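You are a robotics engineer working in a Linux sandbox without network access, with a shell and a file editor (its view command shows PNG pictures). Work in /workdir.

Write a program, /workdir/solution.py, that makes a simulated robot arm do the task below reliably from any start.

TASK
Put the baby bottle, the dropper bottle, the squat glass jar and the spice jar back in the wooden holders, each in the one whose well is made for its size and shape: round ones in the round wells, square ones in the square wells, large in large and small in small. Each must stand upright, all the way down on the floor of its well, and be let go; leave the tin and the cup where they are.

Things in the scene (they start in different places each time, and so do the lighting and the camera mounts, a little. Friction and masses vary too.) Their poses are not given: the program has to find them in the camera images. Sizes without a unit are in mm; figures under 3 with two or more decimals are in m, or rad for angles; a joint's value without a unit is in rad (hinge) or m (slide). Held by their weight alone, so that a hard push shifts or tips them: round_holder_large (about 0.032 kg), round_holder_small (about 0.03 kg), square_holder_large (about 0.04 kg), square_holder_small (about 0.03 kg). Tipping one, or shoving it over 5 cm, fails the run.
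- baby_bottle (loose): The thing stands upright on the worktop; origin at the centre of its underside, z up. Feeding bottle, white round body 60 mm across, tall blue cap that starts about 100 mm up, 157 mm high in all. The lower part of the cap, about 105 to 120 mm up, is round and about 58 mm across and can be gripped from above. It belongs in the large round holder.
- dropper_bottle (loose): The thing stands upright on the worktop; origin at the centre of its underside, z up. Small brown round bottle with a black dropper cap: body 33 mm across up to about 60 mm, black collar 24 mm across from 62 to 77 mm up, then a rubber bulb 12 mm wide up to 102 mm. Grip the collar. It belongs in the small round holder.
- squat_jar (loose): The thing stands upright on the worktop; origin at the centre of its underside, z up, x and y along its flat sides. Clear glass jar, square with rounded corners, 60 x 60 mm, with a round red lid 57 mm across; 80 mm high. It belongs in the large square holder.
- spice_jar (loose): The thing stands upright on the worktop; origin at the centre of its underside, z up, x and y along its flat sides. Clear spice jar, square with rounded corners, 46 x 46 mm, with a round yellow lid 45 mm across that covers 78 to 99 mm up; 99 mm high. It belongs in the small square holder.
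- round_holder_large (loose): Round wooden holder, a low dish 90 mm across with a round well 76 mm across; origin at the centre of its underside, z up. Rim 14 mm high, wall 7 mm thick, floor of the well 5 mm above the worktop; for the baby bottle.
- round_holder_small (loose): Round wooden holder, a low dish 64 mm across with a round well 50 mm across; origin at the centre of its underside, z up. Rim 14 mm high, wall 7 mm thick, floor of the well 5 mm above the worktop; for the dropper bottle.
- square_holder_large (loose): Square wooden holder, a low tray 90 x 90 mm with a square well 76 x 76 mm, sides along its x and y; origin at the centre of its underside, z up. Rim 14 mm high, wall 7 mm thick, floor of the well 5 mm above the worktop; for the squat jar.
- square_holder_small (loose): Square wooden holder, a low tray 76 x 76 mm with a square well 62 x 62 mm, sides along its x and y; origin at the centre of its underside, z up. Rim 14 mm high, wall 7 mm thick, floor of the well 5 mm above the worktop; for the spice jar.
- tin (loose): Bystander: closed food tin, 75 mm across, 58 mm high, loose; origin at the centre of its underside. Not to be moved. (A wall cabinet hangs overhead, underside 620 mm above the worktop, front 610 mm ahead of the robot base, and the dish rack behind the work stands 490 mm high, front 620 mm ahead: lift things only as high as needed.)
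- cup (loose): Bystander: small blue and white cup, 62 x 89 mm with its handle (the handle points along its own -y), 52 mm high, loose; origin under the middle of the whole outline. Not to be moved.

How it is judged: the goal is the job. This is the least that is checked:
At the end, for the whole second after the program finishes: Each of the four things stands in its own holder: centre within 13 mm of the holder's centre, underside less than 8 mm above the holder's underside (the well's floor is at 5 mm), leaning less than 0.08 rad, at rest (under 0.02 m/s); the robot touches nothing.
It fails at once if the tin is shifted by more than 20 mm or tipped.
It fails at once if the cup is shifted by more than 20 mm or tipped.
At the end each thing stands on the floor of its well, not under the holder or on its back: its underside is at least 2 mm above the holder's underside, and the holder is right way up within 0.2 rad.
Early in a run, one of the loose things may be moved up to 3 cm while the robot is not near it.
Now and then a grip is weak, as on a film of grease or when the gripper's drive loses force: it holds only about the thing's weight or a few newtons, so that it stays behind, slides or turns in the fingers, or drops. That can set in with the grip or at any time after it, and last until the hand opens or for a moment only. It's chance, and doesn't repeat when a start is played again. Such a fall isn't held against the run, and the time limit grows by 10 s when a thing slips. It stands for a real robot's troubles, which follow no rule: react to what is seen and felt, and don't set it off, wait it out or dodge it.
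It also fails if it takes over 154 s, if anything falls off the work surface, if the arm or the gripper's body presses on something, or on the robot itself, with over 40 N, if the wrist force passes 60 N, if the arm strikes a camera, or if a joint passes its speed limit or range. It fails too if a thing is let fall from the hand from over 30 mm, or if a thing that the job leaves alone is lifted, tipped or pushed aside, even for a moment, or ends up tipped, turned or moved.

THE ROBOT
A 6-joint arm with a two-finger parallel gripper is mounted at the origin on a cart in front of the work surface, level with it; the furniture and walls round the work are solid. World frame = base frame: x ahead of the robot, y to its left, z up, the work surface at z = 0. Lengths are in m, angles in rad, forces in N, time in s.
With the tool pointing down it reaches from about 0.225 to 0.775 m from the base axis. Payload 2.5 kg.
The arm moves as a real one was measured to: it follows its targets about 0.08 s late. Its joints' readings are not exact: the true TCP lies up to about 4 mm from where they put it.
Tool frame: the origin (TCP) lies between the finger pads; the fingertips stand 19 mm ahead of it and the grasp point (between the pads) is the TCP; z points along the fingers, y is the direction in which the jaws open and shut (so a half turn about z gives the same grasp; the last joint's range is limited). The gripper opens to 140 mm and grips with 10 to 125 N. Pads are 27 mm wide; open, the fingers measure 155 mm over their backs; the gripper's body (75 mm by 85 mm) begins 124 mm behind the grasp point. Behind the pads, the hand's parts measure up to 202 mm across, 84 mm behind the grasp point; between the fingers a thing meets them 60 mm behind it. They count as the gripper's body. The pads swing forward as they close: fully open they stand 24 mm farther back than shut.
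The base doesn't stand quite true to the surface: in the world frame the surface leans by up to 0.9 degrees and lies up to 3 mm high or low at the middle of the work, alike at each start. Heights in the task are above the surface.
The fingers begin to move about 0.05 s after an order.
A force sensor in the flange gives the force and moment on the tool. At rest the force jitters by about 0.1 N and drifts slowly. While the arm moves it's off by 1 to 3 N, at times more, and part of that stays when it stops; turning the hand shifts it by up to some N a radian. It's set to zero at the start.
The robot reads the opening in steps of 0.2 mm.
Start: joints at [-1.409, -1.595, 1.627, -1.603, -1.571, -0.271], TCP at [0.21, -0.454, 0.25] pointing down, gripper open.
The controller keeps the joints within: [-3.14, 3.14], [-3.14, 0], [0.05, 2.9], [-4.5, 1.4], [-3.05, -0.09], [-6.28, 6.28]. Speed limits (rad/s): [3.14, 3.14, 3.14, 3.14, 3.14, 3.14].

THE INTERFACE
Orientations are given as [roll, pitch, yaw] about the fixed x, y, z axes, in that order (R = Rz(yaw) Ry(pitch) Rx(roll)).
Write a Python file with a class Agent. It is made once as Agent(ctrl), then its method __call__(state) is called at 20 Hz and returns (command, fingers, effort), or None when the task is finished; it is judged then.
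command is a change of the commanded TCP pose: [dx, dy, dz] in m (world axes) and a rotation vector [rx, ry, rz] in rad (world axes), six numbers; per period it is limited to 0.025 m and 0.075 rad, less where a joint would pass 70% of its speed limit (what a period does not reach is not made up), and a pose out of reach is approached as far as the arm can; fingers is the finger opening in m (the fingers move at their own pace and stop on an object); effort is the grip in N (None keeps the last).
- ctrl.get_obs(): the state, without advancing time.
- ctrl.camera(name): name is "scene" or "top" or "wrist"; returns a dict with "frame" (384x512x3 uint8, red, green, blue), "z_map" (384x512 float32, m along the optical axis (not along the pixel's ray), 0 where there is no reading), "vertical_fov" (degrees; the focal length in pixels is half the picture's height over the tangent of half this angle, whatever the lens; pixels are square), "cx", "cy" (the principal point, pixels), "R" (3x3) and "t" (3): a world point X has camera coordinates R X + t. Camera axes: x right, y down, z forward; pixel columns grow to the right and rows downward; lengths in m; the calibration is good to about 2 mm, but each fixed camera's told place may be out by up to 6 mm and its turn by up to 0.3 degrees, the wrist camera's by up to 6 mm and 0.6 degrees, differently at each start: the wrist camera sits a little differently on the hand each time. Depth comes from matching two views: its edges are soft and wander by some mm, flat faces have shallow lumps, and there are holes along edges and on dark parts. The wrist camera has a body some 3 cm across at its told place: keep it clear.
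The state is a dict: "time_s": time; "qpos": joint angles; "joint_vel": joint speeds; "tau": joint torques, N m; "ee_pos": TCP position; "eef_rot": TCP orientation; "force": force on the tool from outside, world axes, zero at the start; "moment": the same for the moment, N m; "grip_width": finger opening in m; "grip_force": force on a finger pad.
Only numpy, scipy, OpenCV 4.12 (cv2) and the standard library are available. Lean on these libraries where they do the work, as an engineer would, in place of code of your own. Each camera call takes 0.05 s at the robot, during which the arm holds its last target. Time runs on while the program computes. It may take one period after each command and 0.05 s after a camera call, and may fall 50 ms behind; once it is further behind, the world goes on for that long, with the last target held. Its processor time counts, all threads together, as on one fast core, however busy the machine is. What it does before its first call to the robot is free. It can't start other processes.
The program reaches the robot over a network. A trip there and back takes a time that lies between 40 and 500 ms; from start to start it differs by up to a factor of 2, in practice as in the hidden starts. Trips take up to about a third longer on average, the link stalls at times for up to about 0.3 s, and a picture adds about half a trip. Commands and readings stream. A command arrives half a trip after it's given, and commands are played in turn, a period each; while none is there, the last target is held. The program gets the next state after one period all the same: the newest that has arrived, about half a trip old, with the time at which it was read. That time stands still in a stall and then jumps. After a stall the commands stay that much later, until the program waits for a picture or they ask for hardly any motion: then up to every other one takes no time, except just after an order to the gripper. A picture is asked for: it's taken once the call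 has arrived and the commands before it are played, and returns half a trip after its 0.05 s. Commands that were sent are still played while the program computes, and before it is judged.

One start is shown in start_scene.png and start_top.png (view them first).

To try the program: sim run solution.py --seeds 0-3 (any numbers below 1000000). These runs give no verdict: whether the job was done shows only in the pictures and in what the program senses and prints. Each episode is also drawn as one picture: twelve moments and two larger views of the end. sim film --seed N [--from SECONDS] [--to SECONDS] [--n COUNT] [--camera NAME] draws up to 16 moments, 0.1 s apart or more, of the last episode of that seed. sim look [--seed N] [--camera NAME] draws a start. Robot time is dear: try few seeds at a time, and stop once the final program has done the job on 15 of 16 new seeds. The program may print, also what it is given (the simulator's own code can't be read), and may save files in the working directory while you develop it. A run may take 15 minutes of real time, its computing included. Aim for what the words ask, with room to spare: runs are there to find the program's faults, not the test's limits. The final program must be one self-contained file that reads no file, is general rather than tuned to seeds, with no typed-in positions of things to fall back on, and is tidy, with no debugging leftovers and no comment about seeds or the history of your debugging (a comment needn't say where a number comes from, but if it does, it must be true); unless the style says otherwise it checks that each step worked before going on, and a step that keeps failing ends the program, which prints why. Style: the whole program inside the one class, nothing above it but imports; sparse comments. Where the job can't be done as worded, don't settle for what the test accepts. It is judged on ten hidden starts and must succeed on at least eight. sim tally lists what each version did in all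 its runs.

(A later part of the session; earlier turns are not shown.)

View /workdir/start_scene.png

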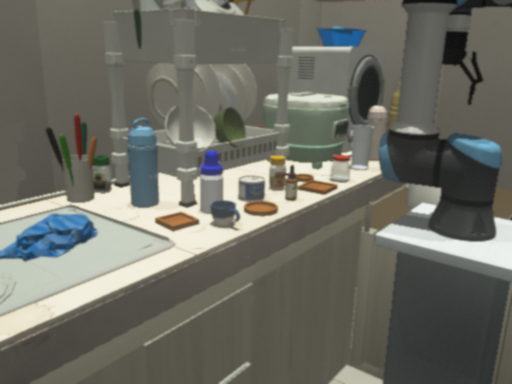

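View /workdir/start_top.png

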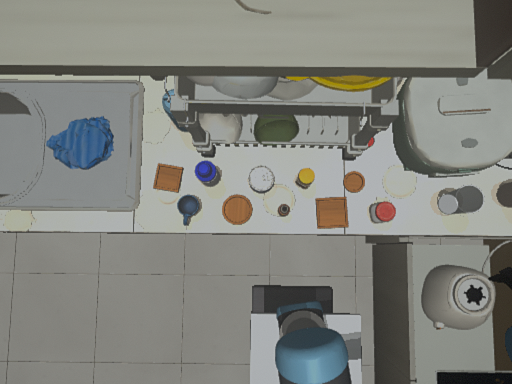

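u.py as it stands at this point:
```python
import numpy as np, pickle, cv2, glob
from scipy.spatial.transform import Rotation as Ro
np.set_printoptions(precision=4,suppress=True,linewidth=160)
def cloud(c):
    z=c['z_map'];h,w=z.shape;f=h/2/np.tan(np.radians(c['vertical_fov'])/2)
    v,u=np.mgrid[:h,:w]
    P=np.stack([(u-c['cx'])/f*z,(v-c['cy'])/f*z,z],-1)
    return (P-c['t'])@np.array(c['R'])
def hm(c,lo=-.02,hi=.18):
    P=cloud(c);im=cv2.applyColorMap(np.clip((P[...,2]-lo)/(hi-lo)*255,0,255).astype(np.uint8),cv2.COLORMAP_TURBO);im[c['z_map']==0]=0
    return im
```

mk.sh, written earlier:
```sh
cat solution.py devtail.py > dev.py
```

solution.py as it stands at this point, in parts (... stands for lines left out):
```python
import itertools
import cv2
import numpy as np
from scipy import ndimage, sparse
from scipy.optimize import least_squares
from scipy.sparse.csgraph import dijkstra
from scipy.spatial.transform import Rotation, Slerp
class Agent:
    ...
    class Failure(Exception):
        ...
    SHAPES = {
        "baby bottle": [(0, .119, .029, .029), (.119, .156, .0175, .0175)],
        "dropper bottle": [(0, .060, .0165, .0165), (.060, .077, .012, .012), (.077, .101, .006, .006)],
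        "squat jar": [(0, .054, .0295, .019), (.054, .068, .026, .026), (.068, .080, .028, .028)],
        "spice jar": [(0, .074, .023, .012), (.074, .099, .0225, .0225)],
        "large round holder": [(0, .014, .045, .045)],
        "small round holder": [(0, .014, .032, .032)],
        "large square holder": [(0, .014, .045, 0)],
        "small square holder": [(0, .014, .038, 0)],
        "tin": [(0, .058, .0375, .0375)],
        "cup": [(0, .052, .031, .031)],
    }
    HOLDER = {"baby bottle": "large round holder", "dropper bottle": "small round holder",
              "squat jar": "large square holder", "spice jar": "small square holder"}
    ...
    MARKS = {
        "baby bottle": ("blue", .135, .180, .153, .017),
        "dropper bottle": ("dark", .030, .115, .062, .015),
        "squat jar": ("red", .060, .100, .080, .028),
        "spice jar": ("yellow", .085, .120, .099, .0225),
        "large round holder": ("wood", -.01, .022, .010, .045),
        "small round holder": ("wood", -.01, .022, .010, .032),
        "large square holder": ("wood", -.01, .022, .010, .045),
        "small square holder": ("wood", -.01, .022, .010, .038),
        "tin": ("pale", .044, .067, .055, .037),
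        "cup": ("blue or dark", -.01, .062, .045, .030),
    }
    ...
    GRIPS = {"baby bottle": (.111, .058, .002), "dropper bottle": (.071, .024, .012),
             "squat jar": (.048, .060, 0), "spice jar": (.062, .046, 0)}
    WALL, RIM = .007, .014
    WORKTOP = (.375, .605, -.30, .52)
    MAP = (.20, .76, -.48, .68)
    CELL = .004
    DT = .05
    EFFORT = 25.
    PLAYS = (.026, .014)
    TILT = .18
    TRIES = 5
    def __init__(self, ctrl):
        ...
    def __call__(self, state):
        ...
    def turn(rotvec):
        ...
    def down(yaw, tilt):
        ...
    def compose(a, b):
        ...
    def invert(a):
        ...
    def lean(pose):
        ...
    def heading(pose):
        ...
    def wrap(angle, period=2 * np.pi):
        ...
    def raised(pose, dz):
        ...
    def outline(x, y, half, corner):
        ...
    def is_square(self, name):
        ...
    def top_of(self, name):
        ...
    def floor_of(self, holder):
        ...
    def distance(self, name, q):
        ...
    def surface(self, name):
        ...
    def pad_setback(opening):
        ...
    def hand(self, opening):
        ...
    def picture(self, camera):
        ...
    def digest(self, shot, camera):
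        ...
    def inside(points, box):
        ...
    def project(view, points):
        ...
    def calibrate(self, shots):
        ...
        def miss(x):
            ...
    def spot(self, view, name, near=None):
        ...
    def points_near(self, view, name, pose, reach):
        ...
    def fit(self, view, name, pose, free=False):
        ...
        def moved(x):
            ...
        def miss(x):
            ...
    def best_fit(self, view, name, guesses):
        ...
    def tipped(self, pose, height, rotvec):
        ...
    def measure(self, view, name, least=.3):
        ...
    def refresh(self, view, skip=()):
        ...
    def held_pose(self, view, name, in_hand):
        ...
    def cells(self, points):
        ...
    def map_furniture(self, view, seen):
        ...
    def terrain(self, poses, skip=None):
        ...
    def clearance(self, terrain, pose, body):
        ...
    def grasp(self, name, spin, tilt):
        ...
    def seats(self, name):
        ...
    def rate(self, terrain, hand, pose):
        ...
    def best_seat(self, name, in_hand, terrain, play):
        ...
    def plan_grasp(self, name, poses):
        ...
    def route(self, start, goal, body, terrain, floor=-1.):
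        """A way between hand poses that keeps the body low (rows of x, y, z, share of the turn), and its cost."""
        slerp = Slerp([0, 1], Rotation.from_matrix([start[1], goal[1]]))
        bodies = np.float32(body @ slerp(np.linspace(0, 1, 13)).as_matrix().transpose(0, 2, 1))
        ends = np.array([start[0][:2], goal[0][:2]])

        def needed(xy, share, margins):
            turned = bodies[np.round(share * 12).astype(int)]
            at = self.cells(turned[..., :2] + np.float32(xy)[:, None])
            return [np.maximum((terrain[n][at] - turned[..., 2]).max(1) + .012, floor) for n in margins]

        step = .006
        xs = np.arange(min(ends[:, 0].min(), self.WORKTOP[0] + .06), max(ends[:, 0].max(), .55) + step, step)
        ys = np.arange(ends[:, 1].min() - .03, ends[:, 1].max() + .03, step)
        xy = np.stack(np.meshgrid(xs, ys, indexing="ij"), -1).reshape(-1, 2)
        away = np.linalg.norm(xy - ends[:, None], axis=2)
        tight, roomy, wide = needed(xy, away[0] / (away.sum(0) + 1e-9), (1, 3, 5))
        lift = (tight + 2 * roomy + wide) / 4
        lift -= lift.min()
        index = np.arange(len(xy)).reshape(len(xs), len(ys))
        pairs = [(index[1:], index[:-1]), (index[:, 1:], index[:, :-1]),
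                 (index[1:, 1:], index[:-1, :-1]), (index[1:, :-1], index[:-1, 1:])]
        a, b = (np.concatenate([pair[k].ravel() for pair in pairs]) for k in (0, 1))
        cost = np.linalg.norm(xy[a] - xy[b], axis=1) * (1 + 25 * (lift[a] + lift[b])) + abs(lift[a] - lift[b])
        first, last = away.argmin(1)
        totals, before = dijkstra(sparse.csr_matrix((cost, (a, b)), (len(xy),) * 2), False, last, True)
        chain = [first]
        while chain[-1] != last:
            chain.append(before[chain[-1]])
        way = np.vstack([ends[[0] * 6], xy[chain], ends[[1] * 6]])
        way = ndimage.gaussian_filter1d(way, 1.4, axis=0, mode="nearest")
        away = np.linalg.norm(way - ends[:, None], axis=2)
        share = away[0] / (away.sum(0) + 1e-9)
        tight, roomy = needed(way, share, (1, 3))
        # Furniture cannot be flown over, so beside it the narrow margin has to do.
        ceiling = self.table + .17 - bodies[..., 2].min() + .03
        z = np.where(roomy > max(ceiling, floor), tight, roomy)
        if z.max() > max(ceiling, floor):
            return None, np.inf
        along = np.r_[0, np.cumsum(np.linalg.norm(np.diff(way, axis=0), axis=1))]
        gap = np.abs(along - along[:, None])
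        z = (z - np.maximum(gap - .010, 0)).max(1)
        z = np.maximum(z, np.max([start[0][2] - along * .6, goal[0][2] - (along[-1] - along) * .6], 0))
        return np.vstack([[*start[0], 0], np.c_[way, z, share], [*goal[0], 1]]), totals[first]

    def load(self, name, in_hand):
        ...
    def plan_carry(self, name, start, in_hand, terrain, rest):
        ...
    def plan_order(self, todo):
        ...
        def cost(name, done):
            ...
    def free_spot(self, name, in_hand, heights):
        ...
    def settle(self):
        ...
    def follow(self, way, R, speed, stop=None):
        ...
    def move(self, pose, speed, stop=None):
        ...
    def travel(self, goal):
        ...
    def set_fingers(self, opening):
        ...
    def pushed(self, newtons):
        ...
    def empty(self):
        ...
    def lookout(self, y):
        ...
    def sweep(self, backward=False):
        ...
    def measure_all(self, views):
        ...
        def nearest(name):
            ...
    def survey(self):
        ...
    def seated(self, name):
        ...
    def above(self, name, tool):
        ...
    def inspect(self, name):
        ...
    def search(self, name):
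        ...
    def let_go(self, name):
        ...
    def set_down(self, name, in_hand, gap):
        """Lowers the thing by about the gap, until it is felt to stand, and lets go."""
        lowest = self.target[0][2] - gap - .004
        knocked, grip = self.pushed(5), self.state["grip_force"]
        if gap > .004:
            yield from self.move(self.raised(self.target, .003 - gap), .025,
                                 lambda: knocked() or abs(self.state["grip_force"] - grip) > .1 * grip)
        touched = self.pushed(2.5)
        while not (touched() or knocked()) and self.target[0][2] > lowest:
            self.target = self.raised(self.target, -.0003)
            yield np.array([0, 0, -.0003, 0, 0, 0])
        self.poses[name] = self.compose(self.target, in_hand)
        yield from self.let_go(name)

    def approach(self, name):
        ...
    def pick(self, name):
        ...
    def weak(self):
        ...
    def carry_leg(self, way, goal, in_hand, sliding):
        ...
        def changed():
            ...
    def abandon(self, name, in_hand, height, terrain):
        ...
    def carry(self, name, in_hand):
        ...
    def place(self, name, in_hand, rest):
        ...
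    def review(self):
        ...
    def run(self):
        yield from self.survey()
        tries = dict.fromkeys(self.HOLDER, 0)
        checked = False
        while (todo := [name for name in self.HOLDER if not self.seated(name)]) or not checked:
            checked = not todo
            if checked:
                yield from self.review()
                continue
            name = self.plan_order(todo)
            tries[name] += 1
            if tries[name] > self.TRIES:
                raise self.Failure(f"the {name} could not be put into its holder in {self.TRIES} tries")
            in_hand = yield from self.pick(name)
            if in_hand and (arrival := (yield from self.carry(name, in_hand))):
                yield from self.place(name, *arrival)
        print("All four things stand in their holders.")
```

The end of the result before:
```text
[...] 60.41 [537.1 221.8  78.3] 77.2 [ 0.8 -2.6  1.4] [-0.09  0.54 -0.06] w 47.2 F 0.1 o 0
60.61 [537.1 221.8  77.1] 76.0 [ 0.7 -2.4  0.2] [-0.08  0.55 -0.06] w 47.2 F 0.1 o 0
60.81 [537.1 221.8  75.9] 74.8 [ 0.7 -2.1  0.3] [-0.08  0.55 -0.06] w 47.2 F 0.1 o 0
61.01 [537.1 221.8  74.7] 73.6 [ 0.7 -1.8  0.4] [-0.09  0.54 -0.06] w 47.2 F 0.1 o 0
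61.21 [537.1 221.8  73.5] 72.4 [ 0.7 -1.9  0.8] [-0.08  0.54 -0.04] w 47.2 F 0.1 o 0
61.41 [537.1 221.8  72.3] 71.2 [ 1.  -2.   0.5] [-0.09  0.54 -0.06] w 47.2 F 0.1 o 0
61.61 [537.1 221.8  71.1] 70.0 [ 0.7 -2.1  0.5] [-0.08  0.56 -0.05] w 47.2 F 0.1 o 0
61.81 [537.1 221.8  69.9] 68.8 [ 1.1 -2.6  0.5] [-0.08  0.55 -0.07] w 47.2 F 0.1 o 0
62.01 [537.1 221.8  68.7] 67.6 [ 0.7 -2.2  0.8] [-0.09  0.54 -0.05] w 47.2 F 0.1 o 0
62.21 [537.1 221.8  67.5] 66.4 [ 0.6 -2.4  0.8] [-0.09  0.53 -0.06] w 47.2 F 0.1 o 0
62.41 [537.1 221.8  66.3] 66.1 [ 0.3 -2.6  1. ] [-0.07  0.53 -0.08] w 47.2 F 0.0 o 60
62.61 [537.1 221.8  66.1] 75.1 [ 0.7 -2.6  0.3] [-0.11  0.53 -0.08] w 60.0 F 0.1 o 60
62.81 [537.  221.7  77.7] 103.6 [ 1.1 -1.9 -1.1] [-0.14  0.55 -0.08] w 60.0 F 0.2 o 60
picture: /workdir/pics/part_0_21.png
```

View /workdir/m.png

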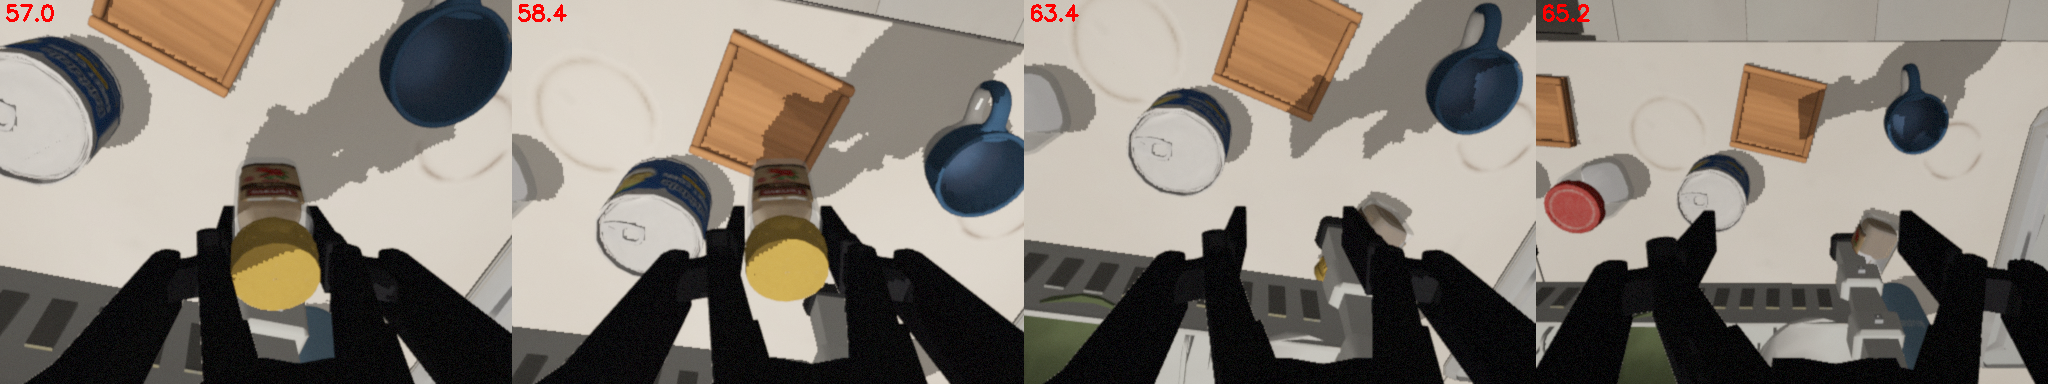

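```bash
cd /workdir; python3 - <<'E'
exec(open('edlib.py').read())
rep('''        # Furniture cannot be flown over, so beside it the narrow margin has to do.
        ceiling = self.table + .17 - bodies[..., 2].min() + .03
        z = np.where(roomy > max(ceiling, floor), tight, roomy)
        if z.max() > max(ceiling, floor):
''','''        # The narrow margin has to do at the two ends and beside furniture, which cannot be flown over.
        ceiling = max(self.table + .2 - bodies[..., 2].min(), floor)
        z = np.where((roomy > ceiling) | (away.min(0) < .012), tight, roomy)
        if z.max() > ceiling:
''')
rep("abs(self.state[\"grip_force\"] - grip) > .1 * grip)","abs(self.state[\"grip_force\"] - grip) > 3)")
rep('''        print("All four things stand in their holders.")''','''        off = max(np.hypot(*(self.poses[name][0] - self.seats(name)[0][0])[:2]) for name in self.HOLDER)
        print(f"All four things stand in their holders, at most {off * 1000:.1f} mm off centre.")''')
rep('''            checked = not todo
            if checked:
                yield from self.review()
                continue
''','''            checked = not todo
            if checked:
                yield from self.review()
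                continue
''')
save()
E
awk 'length>120' solution.py; sed -n 1,75p solution.py; sed -n '/--- motion/,$p' solution.py
```

```text
import itertools

import cv2
import numpy as np
from scipy import ndimage, sparse
from scipy.optimize import least_squares
from scipy.sparse.csgraph import dijkstra
from scipy.spatial.transform import Rotation, Slerp


class Agent:
    """Puts two bottles and two jars into their wooden holders.

    A pose is (position, rotation matrix); the steps are generators that yield one command a period.
    """

    class Failure(Exception):
        pass

    # Outlines as stacked prisms: bottom, top, half width, corner radius.
    SHAPES = {
        "baby bottle": [(0, .119, .029, .029), (.119, .156, .0175, .0175)],
        "dropper bottle": [(0, .060, .0165, .0165), (.060, .077, .012, .012), (.077, .101, .006, .006)],
        "squat jar": [(0, .054, .0295, .019), (.054, .068, .026, .026), (.068, .080, .028, .028)],
        "spice jar": [(0, .074, .023, .012), (.074, .099, .0225, .0225)],
        "large round holder": [(0, .014, .045, .045)],
        "small round holder": [(0, .014, .032, .032)],
        "large square holder": [(0, .014, .045, 0)],
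        "small square holder": [(0, .014, .038, 0)],
        "tin": [(0, .058, .0375, .0375)],
        "cup": [(0, .052, .031, .031)],
    }
    HOLDER = {"baby bottle": "large round holder", "dropper bottle": "small round holder",
              "squat jar": "large square holder", "spice jar": "small square holder"}
    # What gives an item away: colour, band of heights, and the height and half width of that patch.
    MARKS = {
        "baby bottle": ("blue", .135, .180, .153, .017),
        "dropper bottle": ("dark", .030, .115, .062, .015),
        "squat jar": ("red", .060, .100, .080, .028),
        "spice jar": ("yellow", .085, .120, .099, .0225),
        "large round holder": ("wood", -.01, .022, .010, .045),
        "small round holder": ("wood", -.01, .022, .010, .032),
        "large square holder": ("wood", -.01, .022, .010, .045),
        "small square holder": ("wood", -.01, .022, .010, .038),
        "tin": ("pale", .044, .067, .055, .037),
        "cup": ("blue or dark", -.01, .062, .045, .030),
    }
    # Height of the grip on the thing, its width there, and how far ahead of the TCP the pads take it.
    GRIPS = {"baby bottle": (.111, .058, .002), "dropper bottle": (.071, .024, .012),
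             "squat jar": (.048, .060, 0), "spice jar": (.062, .046, 0)}
    WALL, RIM = .007, .014
    WORKTOP = (.375, .605, -.30, .52)
    MAP = (.20, .76, -.48, .68)
    CELL = .004
    DT = .05
    EFFORT = 25.
    PLAYS = (.026, .014)
    TILT = .18
    TRIES = 5

    def __init__(self, ctrl):
        self.ctrl = ctrl
        self.opening = .14
        self.play = self.PLAYS[0]
        self.poses = {}
        self.top_shift = np.zeros(3)
        self.lens_turn, self.lens_shift = np.eye(3), np.zeros(3)
        self.steps = self.run()

    def __call__(self, state):
        self.state = state
        try:
            return next(self.steps), self.opening, self.EFFORT
        except StopIteration:
            return None
    # ---------------------------------------------------------------- motion

    def settle(self):
        for _ in range(60):
            yield np.zeros(6)
            miss = np.linalg.norm(self.state["ee_pos"] - self.target[0])
            if miss < .0005 and np.abs(self.state["joint_vel"]).max() < .02:
                return
        if miss > .004:
            raise self.Failure("the arm does not reach its target")

    def follow(self, way, R, speed, stop=None):
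        """Runs along rows of x, y, z and share of the turn to R; False if stop() cut it short."""
        R0 = self.target[1]
        swing = Rotation.from_matrix(R @ R0.T).as_rotvec()
        legs = np.diff(way, axis=0)
        seconds = np.maximum(np.linalg.norm(legs[:, :3], axis=1) / speed,
                             np.abs(legs[:, 3]) * np.linalg.norm(swing) / 1.2)
        clock = np.r_[0, np.cumsum(seconds + 1e-6)]
        ramp = 3 + 2 * int(np.digitize(np.max(speed), (.1, .25)))
        ticks = np.arange(-(ramp // 2), clock[-1] / self.DT + ramp // 2 + 1) * self.DT
        rows = np.column_stack([np.interp(ticks, clock, column) for column in way.T])
        calm = self.state["force"].copy()
        for row in ndimage.uniform_filter1d(rows, ramp, axis=0, mode="nearest")[1:]:
            if stop and stop():
                return False
            if np.linalg.norm(self.state["force"] - calm) > 25:
                raise self.Failure("the hand ran into something")
            (p0, R1), self.target = self.target, (row[:3], self.turn(swing * row[3]) @ R0)
            yield np.r_[row[:3] - p0, Rotation.from_matrix(self.target[1] @ R1.T).as_rotvec()]
        return True

    def move(self, pose, speed, stop=None):
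        way = np.array([[*self.target[0], 0], [*pose[0], 1]])
        done = yield from self.follow(way, pose[1], speed, stop)
        if done:
            yield from self.settle()
        return done

    def travel(self, goal):
        """Takes the empty hand to a pose above the items."""
        way = self.route(self.target, goal, self.hand(self.opening), self.terrain(self.poses), goal[0][2])[0]
        if way is None:
            raise self.Failure("there is no free way for the hand")
        yield from self.follow(way, goal[1], .3)
        yield from self.settle()

    def set_fingers(self, opening):
        """Orders the fingers and waits until they have got there or stopped on something."""
        self.opening = opening
        first = width = self.state["grip_width"]
        start = since = self.state["time_s"]
        while self.state["time_s"] < start + 3:
            yield np.zeros(6)
            if abs(self.state["grip_width"] - width) > .0005:
                since, width = self.state["time_s"], self.state["grip_width"]
            if abs(width - opening) < .001 or abs(width - first) > .003 and self.state["time_s"] > since + .14:
                return

    def pushed(self, newtons):
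        calm = self.state["force"][2]
        return lambda: self.state["force"][2] - calm > newtons

    def empty(self):
        return self.state["grip_width"] < .004

    # ---------------------------------------------------------------- the job

    def lookout(self, y):
        y = np.clip(y, self.WORKTOP[2] + .12, self.WORKTOP[3] - .1)
        return np.array([.485, y, .22]), self.down(np.pi, self.TILT)

    def sweep(self, backward=False):
        """Flies along the items; returns the wrist pictures."""
        places = np.array([pose[0] for pose in self.poses.values()])
        stops = np.linspace(places[:, 1].min() + .05, places[:, 1].max() - .05, 4)
        shots = []
        for y in stops[::-1] if backward else stops:
            yield from self.move(self.lookout(y), .3)
            shots.append(self.ctrl.camera("wrist"))
        return shots

    def measure_all(self, views):
        """Measures each item in the picture that shows it best; returns those not seen well."""
        def nearest(name):
            return sorted(views, key=lambda view: abs(view["tool"][0][1] - self.poses[name][0][1]))[:2]

        return [name for name in self.SHAPES if not any(self.measure(view, name, .5) for view in nearest(name))]

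    def survey(self):
        self.target = self.state["ee_pos"].copy(), Rotation.from_euler("xyz", self.state["eef_rot"]).as_matrix()
        shot = self.ctrl.camera("wrist")
        self.mount = self.invert(self.compose((np.asarray(shot["t"]), np.asarray(shot["R"])), self.target))
        for _ in range(3):
            top = self.picture("top")
            spots = {name: self.spot(top, name) for name in self.SHAPES}
            unseen = [name for name in spots if spots[name][1] < .45]
            if not unseen:
                break
        else:
            raise self.Failure(f"the {unseen[0]} is not to be seen")
        seen = {name: spots[name][0] for name in spots}
        self.poses = dict(seen)

        yield from self.move((np.array([.40, -.24, .25]), self.down(-2.5, self.TILT / 2)), .35)
        shots = yield from self.sweep()
        self.calibrate(shots)
        views = [self.digest(shot, "wrist") for shot in shots]
        self.table = np.mean([view["table"] for view in views])
        unseen = self.measure_all(views)
        self.top_shift = np.median([self.poses[name][0] - seen[name][0] for name in seen], 0)
        for name in unseen:
            self.poses[name] = seen[name][0] + self.top_shift, seen[name][1]
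        self.map_furniture(top, seen)
        self.refresh(self.picture("top"))

    def seated(self, name):
        pose, seat = self.poses[name], self.seats(name)[0]
        offset = pose[0] - seat[0]
        askew = self.is_square(name) and abs(self.wrap(self.heading(pose) - self.heading(seat), np.pi / 2)) > .3
        return np.hypot(*offset[:2]) < .009 and offset[2] < .003 and self.lean(pose) < .06 and not askew

    def above(self, name, tool):
        """The hand's pose drawn back along the thing's axis until the fingertips clear it."""
        p, R = self.poses[name]
        return tool[0] + R[:, 2] * max(self.top_of(name) + .045 - (tool[0] - p) @ R[:, 2], 0), tool[1]

    def inspect(self, name):
        """Looks at the thing and what is round it; searches for it if it is not where it should be."""
        view = self.picture("wrist")
        self.refresh(view, {name})
        if not self.measure(view, name):
            view = yield from self.search(name)
        if np.linalg.norm(self.poses[name][0] - self.poses[self.HOLDER[name]][0]) < .08:
            self.measure(view, self.HOLDER[name])

    def search(self, name):
        last = self.poses[name]
        yield from self.move(self.raised(self.target, max(.21 - self.target[0][2], 0)), .15)
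        self.opening = .11
        for aside in (0, -.14, .14):
            yield from self.travel(self.lookout(last[0][1] + aside))
            view = self.picture("wrist")
            self.refresh(view, {name})
            for guess in (last, self.spot(view, name)[0]):
                self.poses[name] = guess
                if self.measure(view, name):
                    return view
            self.poses[name] = last
        raise self.Failure(f"the {name} is no longer standing on the worktop")

    def let_go(self, name):
        """Opens the fingers, rises clear of the thing and looks where it stands."""
        yield from self.set_fingers(self.GRIPS[name][1] + self.play)
        yield from self.move(self.above(name, self.target), .15)
        yield from self.inspect(name)

    def set_down(self, name, in_hand, gap):
        """Lowers the thing by about the gap, until it is felt to stand, and lets go."""
        lowest = self.target[0][2] - gap - .004
        knocked, grip = self.pushed(5), self.state["grip_force"]
        if gap > .004:
            yield from self.move(self.raised(self.target, .003 - gap), .025,
                                 lambda: knocked() or abs(self.state["grip_force"] - grip) > 3)
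        touched = self.pushed(2.5)
        while not (touched() or knocked()) and self.target[0][2] > lowest:
            self.target = self.raised(self.target, -.0003)
            yield np.array([0, 0, -.0003, 0, 0, 0])
        self.poses[name] = self.compose(self.target, in_hand)
        yield from self.let_go(name)

    def approach(self, name):
        """Brings the open hand over the thing, by sight; returns the grasp, or None if there is none to make."""
        for looks in range(4):
            plan = self.plan_grasp(name, self.poses)
            if plan is None:
                print(f"There is no room to grip the {name}.")
                return None
            grasp, self.play = plan
            self.opening = self.GRIPS[name][1] + self.play
            over = self.above(name, grasp)
            if (looks and np.linalg.norm(over[0] - self.target[0]) < .012
                    and Rotation.from_matrix(over[1] @ self.target[1].T).magnitude() < .2):
                yield from self.move(over, .08)
                return grasp
            yield from self.travel(over)
            self.refresh(self.picture("top"), {name})
            yield from self.inspect(name)
            if self.seated(name):
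                return None
        return None

    def pick(self, name):
        """Grips the thing and lifts it a little; returns its pose in the hand, or None."""
        grasp = yield from self.approach(name)
        if grasp is None:
            return None
        if not (yield from self.move(grasp, .07, self.pushed(8))):
            print(f"The fingers met something on the way down to the {name}.")
            yield from self.let_go(name)
            return None
        yield from self.set_fingers(0.)
        if abs(self.state["grip_width"] - self.GRIPS[name][1]) > .011:
            print(f"The fingers did not close on the {name}.")
            yield from self.let_go(name)
            return None
        yield from self.move(self.raised(grasp, .012), .06)
        expected = self.compose(self.invert(grasp), self.poses[name])
        in_hand = self.held_pose(self.picture("wrist"), name, expected)
        gap = self.compose(self.target, in_hand or expected)[0][2] - self.poses[name][0][2]
        if in_hand is None or gap < .009 or self.weak():
            print(f"The {name} did not come up firmly.")
            yield from self.set_down(name, in_hand or expected, gap)
            return None
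        return in_hand

    def weak(self):
        return self.ctrl.get_obs()["grip_force"] < .6 * self.EFFORT

    def carry_leg(self, way, goal, in_hand, sliding):
        """Goes on to the goal, or to a low point at which to check the grip; True if it got to the goal."""
        low = self.table + .036 - (goal[1] @ in_hand[0])[2]
        along = np.r_[0, np.cumsum(np.hypot(*np.diff(way[:, :2], axis=0).T))]
        due = (np.roll(way[:, 2], -1) > low) | (along > (.12 if sliding else .25))
        halts = np.flatnonzero(due & (way[:, 2] <= low) & (along > .08) & (along < along[-1] - .1))
        felt = self.state = self.ctrl.get_obs()

        def changed():
            drop = felt["grip_force"] - self.state["grip_force"]
            return (abs(self.state["grip_width"] - felt["grip_width"]) > .004
                    or self.target[0][2] <= low and (drop if sliding else abs(drop)) > .15 * self.EFFORT)

        way = way[:halts[0] + 1] if len(halts) else way
        whole = yield from self.follow(way, goal[1], np.where(way[1:, 2] > low, .18, .11), changed)
        yield from self.settle()
        return whole and not len(halts)

    def abandon(self, name, in_hand, height, terrain):
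        """Stands a sliding thing down right here, first easing it off any rim, on which it would tip."""
        self.play = self.PLAYS[-1]
        if height > .009:
            p, R = self.compose(self.target, in_hand)
            middle = p + R[:, 2] * self.GRIPS[name][0]
            base = self.surface(name)[:24] @ R.T
            spots = [self.poses[holder] for holder in self.HOLDER.values()
                     if self.outline(*(base @ self.poses[holder][1]).T[:2], *self.SHAPES[holder][0][2:]).max()
                     < -self.WALL - .002]
            spots.append(self.free_spot(name, in_hand, terrain[1]))
            shift = min(((spot[0] - middle) * [1, 1, 0] for spot in spots if spot), key=np.linalg.norm)
            if np.linalg.norm(shift) < .06:
                yield from self.move((self.target[0] + shift, self.target[1]), .05)
        yield from self.set_down(name, in_hand, max(height, 0))

    def carry(self, name, in_hand):
        """Carries the thing over its well, or over a nearer free spot if it slides in the fingers.

        Returns its pose in the hand and the pose to stand it in, or None if it is no longer held.
        """
        holder, firm, sliding, spot = self.HOLDER[name], in_hand, False, None
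        for _ in range(12):
            terrain = self.terrain(self.poses, name)
            sagged = in_hand[0] - in_hand[1][:, 2] * .010 * self.weak(), in_hand[1]
            rest = spot or self.best_seat(name, in_hand, terrain, self.play)[1]
            goal, way, cost = self.plan_carry(name, self.target, sagged, terrain, rest)
            if spot is None and (sliding or way is None) and (free := self.free_spot(name, in_hand, terrain[3])):
                other = self.plan_carry(name, self.target, sagged, terrain, free)
                if other[2] + (0 if self.weak() else .1) < cost:
                    rest = spot = free
                    goal, way, cost = other
            if way is None:
                raise self.Failure(f"there is no free way for the {name}")
            arrived = yield from self.carry_leg(way, goal, sagged, sliding)

            view = self.picture("wrist")
            now = self.held_pose(view, name, in_hand)
            in_hand = now or in_hand
            pose = self.compose(self.target, in_hand)
            self.state = self.ctrl.get_obs()
            if self.empty():
                print(f"The {name} slipped out of the fingers.")
                self.poses[name] = np.r_[pose[0][:2], self.table], np.eye(3)
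                yield from self.search(name)
                return None
            if not sliding and (now is None or self.weak() or np.linalg.norm(now[0] - firm[0]) > .007):
                print(f"The {name} is not held firmly.")
                sliding = True
            # Carried on from this low, a sliding thing would be dragged into the holders.
            height = pose[0][2] - view["table"]
            if self.weak() and (height < .040 and now is None or height < self.RIM + .003 and not arrived):
                yield from self.abandon(name, in_hand, height, terrain)
                return None
            if arrived and spot is None:
                before = self.poses[holder][0]
                if not self.measure(view, holder):
                    self.refresh(self.picture("top"), {name})
                arrived = np.linalg.norm(self.poses[holder][0] - before) < .008
                rest = self.seats(name)[0]
            if arrived:
                return in_hand, rest
        raise self.Failure(f"the {name} does not get to its holder")

    def place(self, name, in_hand, rest):
        """Centres and squares the thing over its resting pose and stands it there."""
        pose = self.compose(self.target, in_hand)
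        spin = self.wrap(self.heading(rest) - self.heading(pose), np.pi / 2) * self.is_square(name)
        level = pose[1] if self.lean(pose) < .03 else self.turn([0, 0, self.heading(pose)])
        hand = self.compose((rest[0], self.turn([0, 0, np.clip(spin, -.2, .2)]) @ level), self.invert(in_hand))
        gap = max(pose[0][2] - rest[0][2], .004)
        yield from self.move(self.raised(hand, gap), .06)
        yield from self.set_down(name, in_hand, gap)

    def review(self):
        """Looks over the finished work once more."""
        yield from self.travel(self.lookout(self.target[0][1]))
        self.opening = .14
        shots = yield from self.sweep(self.target[0][1] > .1)
        for name in self.measure_all([self.digest(shot, "wrist") for shot in shots]):
            if name in self.HOLDER:
                yield from self.search(name)

    def run(self):
        yield from self.survey()
        tries = dict.fromkeys(self.HOLDER, 0)
        checked = False
        while (todo := [name for name in self.HOLDER if not self.seated(name)]) or not checked:
            checked = not todo
            if checked:
                yield from self.review()
                continue
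            name = self.plan_order(todo)
            tries[name] += 1
            if tries[name] > self.TRIES:
                raise self.Failure(f"the {name} could not be put into its holder in {self.TRIES} tries")
            in_hand = yield from self.pick(name)
            if in_hand and (arrival := (yield from self.carry(name, in_hand))):
                yield from self.place(name, *arrival)
        off = max(np.hypot(*(self.poses[name][0] - self.seats(name)[0][0])[:2]) for name in self.HOLDER)
        print(f"All four things stand in their holders, at most {off * 1000:.1f} mm off centre.")
```

```bash
cd /workdir; sim run solution.py --seeds 100-107 | grep -v "printed:" | sed 's/peaks (.*limit)://'
```

```text
seed 100: ran (65.91 s, 3.37 s of it while the program computed)
   {'wrist_N': 8.86, 'joint_speed': 0.54}
    All four things stand in their holders, at most 1.4 mm off centre.
seed 101: ran (67.53 s, 3.34 s of it while the program computed)
   {'wrist_N': 9.35, 'joint_speed': 0.53}
    All four things stand in their holders, at most 0.9 mm off centre.
seed 102: ran (65.57 s, 3.37 s of it while the program computed)
   {'wrist_N': 8.21, 'joint_speed': 0.54}
    The baby bottle did not come up firmly.
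    All four things stand in their holders, at most 2.0 mm off centre.
seed 103: ran (72.33 s, 3.16 s of it while the program computed)
   {'wrist_N': 21.46, 'joint_speed': 0.54}
    All four things stand in their holders, at most 1.5 mm off centre.
seed 104: ran (60.97 s, 3.1 s of it while the program computed)
   {'wrist_N': 10.17, 'joint_speed': 0.54}
    All four things stand in their holders, at most 1.0 mm off centre.
seed 105: ran (66.52 s, 3.42 s of it while the program computed)
   {'wrist_N': 12.88, 'joint_speed': 0.55}
    All four things stand in their holders, at most 1.5 mm off centre.
seed 106: ran (74.5 s, 4.01 s of it while the program computed)
   {'wrist_N': 12.14, 'joint_speed': 0.6}
    The spice jar did not come up firmly.
    All four things stand in their holders, at most 1.8 mm off centre.
seed 107: ran (58.85 s, 3.29 s of it while the program computed)
   {'wrist_N': 6.99, 'joint_speed': 0.54}
    All four things stand in their holders, at most 1.0 mm off centre.
seed 100 drawn, picture: /workdir/pics/film_41_100.png
seed 101 drawn, picture: /workdir/pics/film_41_101.png
seed 102 drawn, picture: /workdir/pics/film_41_102.png
seed 103 drawn, picture: /workdir/pics/film_41_103.png
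seed 104 drawn, picture: /workdir/pics/film_41_104.png
seed 105 drawn, picture: /workdir/pics/film_41_105.png
seed 106 drawn, picture: /workdir/pics/film_41_106.png
seed 107 drawn, picture: /workdir/pics/film_41_107.png
8 run
```

View /workdir/pics/film_41_103.png

```bash
cd /workdir; sh mk.sh; sim run dev.py --seeds 103 | grep -v "printed:" | sed 's/peaks (.*limit)://'
```

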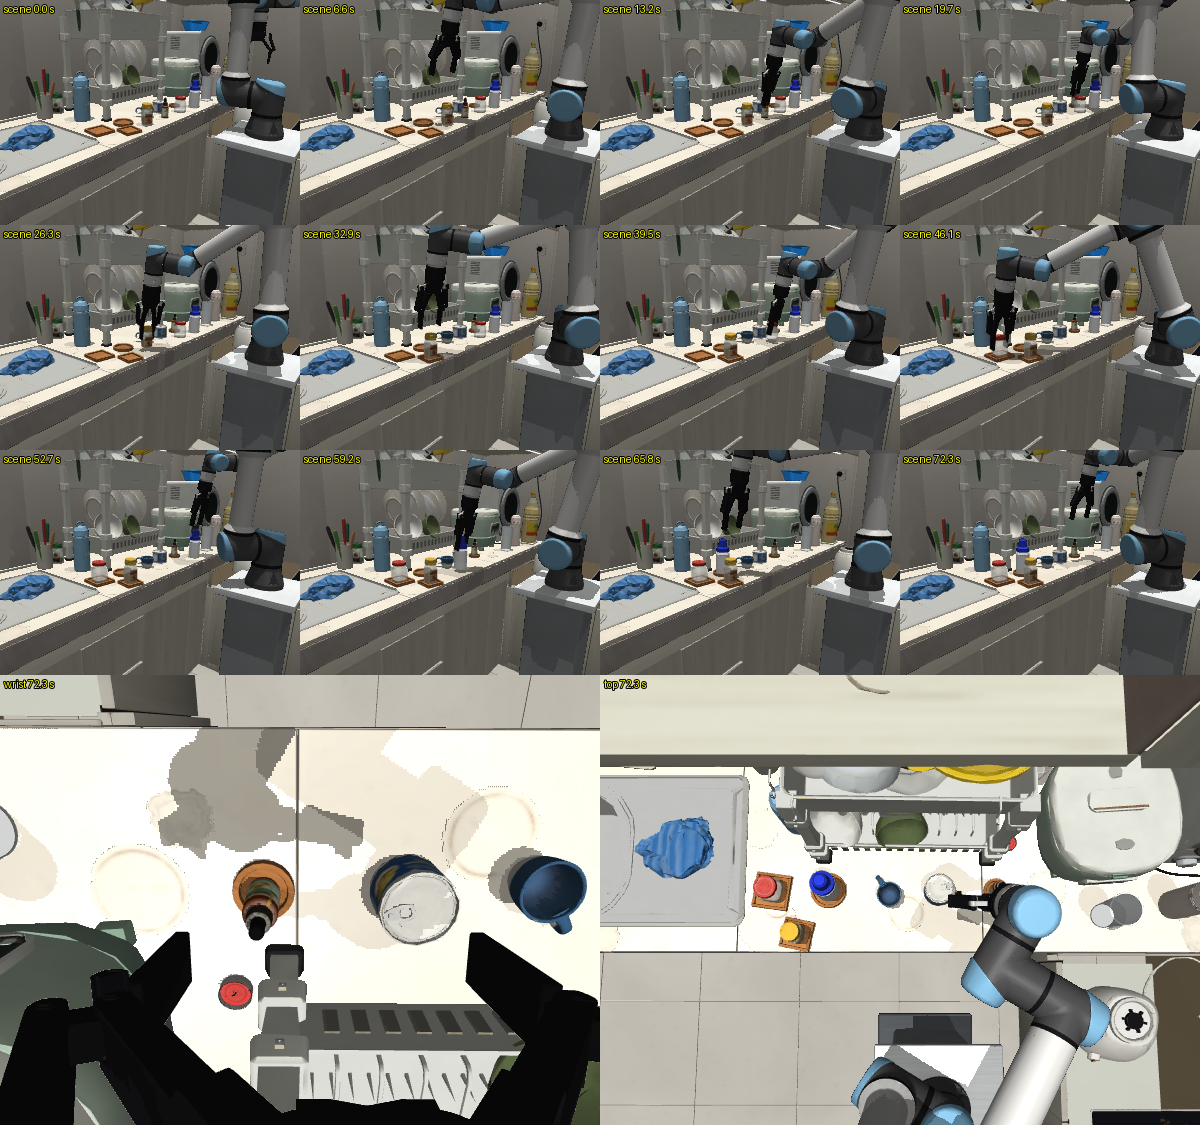

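```text
seed 103: ran (86.22 s, 5.42 s of it while the program computed)
   {'wrist_N': 11.3, 'joint_speed': 0.54}
    7.5 measure baby bottle True [ -1.3 -16.3  -1.9]
    7.5 measure small square holder True [-20.2   3.7  -5.3]
    13.4 GRIP 22 -> 9 w 23.2 z 81
    13.5 GRIP 9 -> 2 w 23.9 z 81
    13.8   held dropper bottle [  0.2   0.5 -11.9] lean 0.010 dyaw 0 w 22.8 F 4
    The dropper bottle did not come up firmly.
    15.9 measure dropper bottle True [0.6 0.  4.1]
    19.9 GRIP 21 -> 26 w 22.1 z 80
    20.0 GRIP 26 -> 7 w 23.2 z 81
    20.1 GRIP 7 -> 2 w 23.9 z 81
    20.5   held dropper bottle [ -0.1   0.3 -12. ] lean 0.011 dyaw 0 w 22.8 F 3
    The dropper bottle did not come up firmly.
    22.5 measure dropper bottle True [0.6 0.1 4. ]
    All four things stand in their holders, at most 1.6 mm off centre.
    27s:25cm/59 39s:14cm/14 52s:26cm/0 55s:28cm/15 69s:25cm/0 72s:28cm/13
    baby  [ 0. -0.  5.] l0.00 y0; dropp [0.2 0.5 4.4] l0.00 y0; squat [-0.1  1.1  6.5] l0.00 y3; spice [1.4 0.6 6.8] l0.00 y4;
    d/r_2284003.pkl
seed 103 drawn, picture: /workdir/pics/film_42_103.png
1 run
```

```bash
cd /workdir; sim run solution.py --seeds 108-115 | grep -v "printed:" | sed 's/peaks (.*limit)://' | tee out.txt | grep -v drawn; python3 -c "
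import cv2,numpy as np,glob
fs=sorted(glob.glob('pics/film_41_*'))+[l.split()[-1] for l in open('out.txt') if 'drawn' in l]
ims=[]
for f in fs:
    i=cv2.imread(f);a=cv2.resize(i[490:610,960:1140],(450,300),interpolation=cv2.INTER_CUBIC);b=cv2.resize(i[845:965,735:1085],(560,192),interpolation=cv2.INTER_CUBIC)
    a=np.hstack([cv2.resize(a,(288,192)),b]);cv2.putText(a,f[-7:-4],(4,22),0,.8,(0,0,255),2);ims.append(a)
cv2.imwrite('m.png',np.vstack([np.hstack(ims[k:k+2]) for k in range(0,16,2)]))"
```

View /workdir/m.png

```text
seed 108: ran (67.07 s, 3.52 s of it while the program computed)
   {'wrist_N': 11.35, 'joint_speed': 0.54}
    The spice jar did not come up firmly.
    All four things stand in their holders, at most 0.9 mm off centre.
seed 109: ran (75.87 s, 3.44 s of it while the program computed)
   {'wrist_N': 12.95, 'joint_speed': 0.54}
    All four things stand in their holders, at most 0.8 mm off centre.
seed 110: ran (62.13 s, 3.01 s of it while the program computed)
   {'wrist_N': 9.34, 'joint_speed': 0.54}
    All four things stand in their holders, at most 1.5 mm off centre.
seed 111: ran (57.97 s, 3.38 s of it while the program computed)
   {'wrist_N': 13.76, 'joint_speed': 0.59}
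    All four things stand in their holders, at most 1.0 mm off centre.
seed 112: ran (61.52 s, 3.25 s of it while the program computed)
   {'wrist_N': 9.16, 'joint_speed': 0.54}
    All four things stand in their holders, at most 1.2 mm off centre.
seed 113: ran (71.84 s, 3.56 s of it while the program computed)
   {'wrist_N': 9.19, 'joint_speed': 0.54}
    The dropper bottle did not come up firmly.
    All four things stand in their holders, at most 1.2 mm off centre.
seed 114: ran (61.88 s, 3.27 s of it while the program computed)
   {'wrist_N': 10.15, 'joint_speed': 0.54}
    All four things stand in their holders, at most 1.5 mm off centre.
seed 115: ran (66.4 s, 3.26 s of it while the program computed)
   {'wrist_N': 9.55, 'joint_speed': 0.54}
    All four things stand in their holders, at most 1.7 mm off centre.
8 run
```

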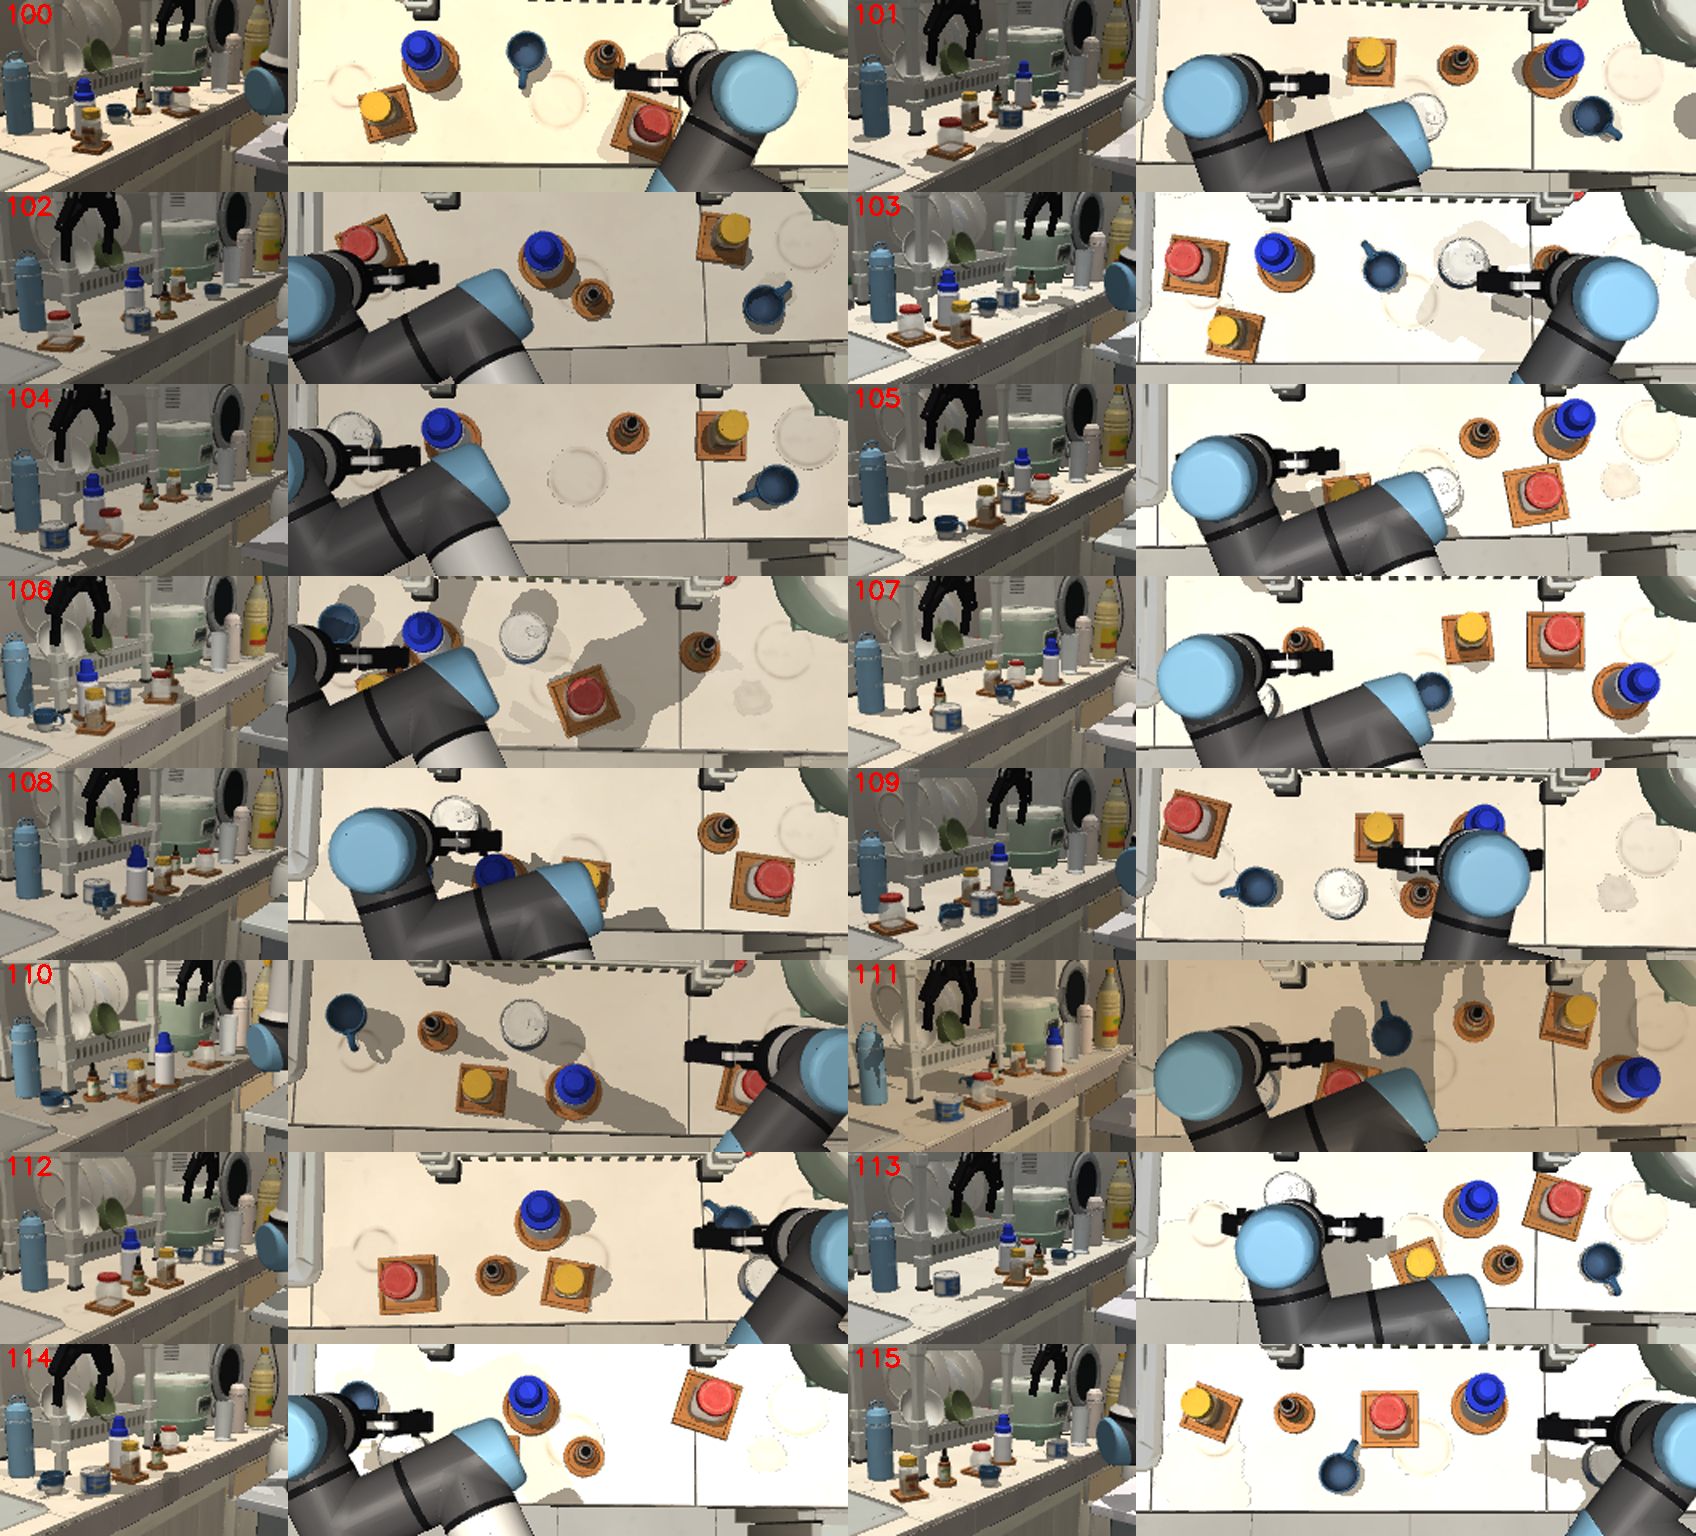

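```bash
cd /workdir; python3 - <<'E'
from u import *
for f in sorted(glob.glob('d/r_227[01]*')+glob.glob('d/r_228*')):
    d=pickle.load(open(f,'rb'));a=[s for s in d['shots'] if s[0]>8.5][0][3];b=d['vars']['poses']
    print(f,[round(1e3*np.hypot(*(a[n][0]-b[n][0])[:2]),1) for n in ('tin','cup')])
E
sim tally; grep -n -i "seed\|pickle\|open(" solution.py; wc -l solution.py; mkdir -p dev && mv a[0-9]*.py probe*.py part[12].py ed.py edlib.py inj.py dev.py devinj.py devtail.py l.py v.py u.py mk.sh m*.png out.txt d dev/; ls
```

```text
d/r_2270876.pkl [np.float64(0.0), np.float64(0.0)]
d/r_2270954.pkl [np.float64(0.0), np.float64(2.8)]
d/r_2271036.pkl [np.float64(2.0), np.float64(0.0)]
d/r_2271068.pkl [np.float64(0.0), np.float64(0.0)]
d/r_2271704.pkl [np.float64(0.0), np.float64(2.8)]
d/r_2271822.pkl [np.float64(0.0), np.float64(2.0)]
d/r_2271912.pkl [np.float64(0.0), np.float64(0.0)]
d/r_2271934.pkl [np.float64(0.0), np.float64(0.0)]
d/r_2284003.pkl [np.float64(0.0), np.float64(0.0)]
version 1, probe0.py: 2 runs, on seeds 1-2; peak wrist force 0 N, highest fall 0 mm, largest shift of a thing to be left alone 0 mm
version 2, probe1.py: 2 runs, on seeds 3-4; peak wrist force 2 N, highest fall 0 mm, largest shift of a thing to be left alone 0 mm
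version 3, dev.py: 10 runs, on seeds 3-4,10-17; peak wrist force 13 N, highest fall 0 mm, largest shift of a thing to be left alone 0 mm
version 4, dev.py: 8 runs, on seeds 13,17-23; peak wrist force 13 N, highest fall 0 mm, largest shift of a thing to be left alone 0 mm
version 5, devinj.py: 3 runs, on seeds 21-23; peak wrist force 14 N, highest fall 16 mm, largest shift of a thing to be left alone 0 mm
version 6, devinj.py: 3 runs, on seeds 21-23; peak wrist force 29 N, highest fall 9 mm, largest shift of a thing to be left alone 2 mm
version 7, devinj.py: 3 runs, on seeds 21-23; peak wrist force 11 N, highest fall 8 mm, largest shift of a thing to be left alone 1 mm
version 8, devinj.py: 2 runs, on seeds 21-22; peak wrist force 10 N, highest fall 15 mm, largest shift of a thing to be left alone 0 mm
version 9, solution.py as it stands: 16 runs, on seeds 100-115; peak wrist force 22 N, highest fall 0 mm, largest shift of a thing to be left alone 0 mm
version 10, dev.py: 1 runs, on seeds 103; peak wrist force 11 N, highest fall 0 mm, largest shift of a thing to be left alone 0 mm
918 solution.py
dev
pics
solution.py
start_scene.png
start_top.png
```

```bash
cd /workdir; grep -o "^    def [a-z_]*" solution.py | sort | uniq -d; for f in $(grep -o "^    def [a-z_]*" solution.py | awk '{print $2}'); do [ $(grep -c "self\.$f\b" solution.py) = 0 ] && echo unused $f; done; grep -c '^$' solution.py; grep -n "#" solution.py; grep -n "^[a-zA-Z]" solution.py
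```

```text
unused __init__
unused __call__
99
20:    # Outlines as stacked prisms: bottom, top, half width, corner radius.
35:    # What gives an item away: colour, band of heights, and the height and half width of that patch.
48:    # Height of the grip on the thing, its width there, and how far ahead of the TCP the pads take it.
80:    # ---------------------------------------------------------------- geometry
127:        # The depth pictures show the square wells 2 mm shallower than the round ones.
169:    # ---------------------------------------------------------------- pictures
409:    # ---------------------------------------------------------------- planning
528:        # The narrow margin has to do at the two ends and beside furniture, which cannot be flown over.
581:    # ---------------------------------------------------------------- motion
647:    # ---------------------------------------------------------------- the job
867:            # Carried on from this low, a sliding thing would be dragged into the holders.
1:import itertools
3:import cv2
4:import numpy as np
5:from scipy import ndimage, sparse
6:from scipy.optimize import least_squares
7:from scipy.sparse.csgraph import dijkstra
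8:from scipy.spatial.transform import Rotation, Slerp
11:class Agent:
```

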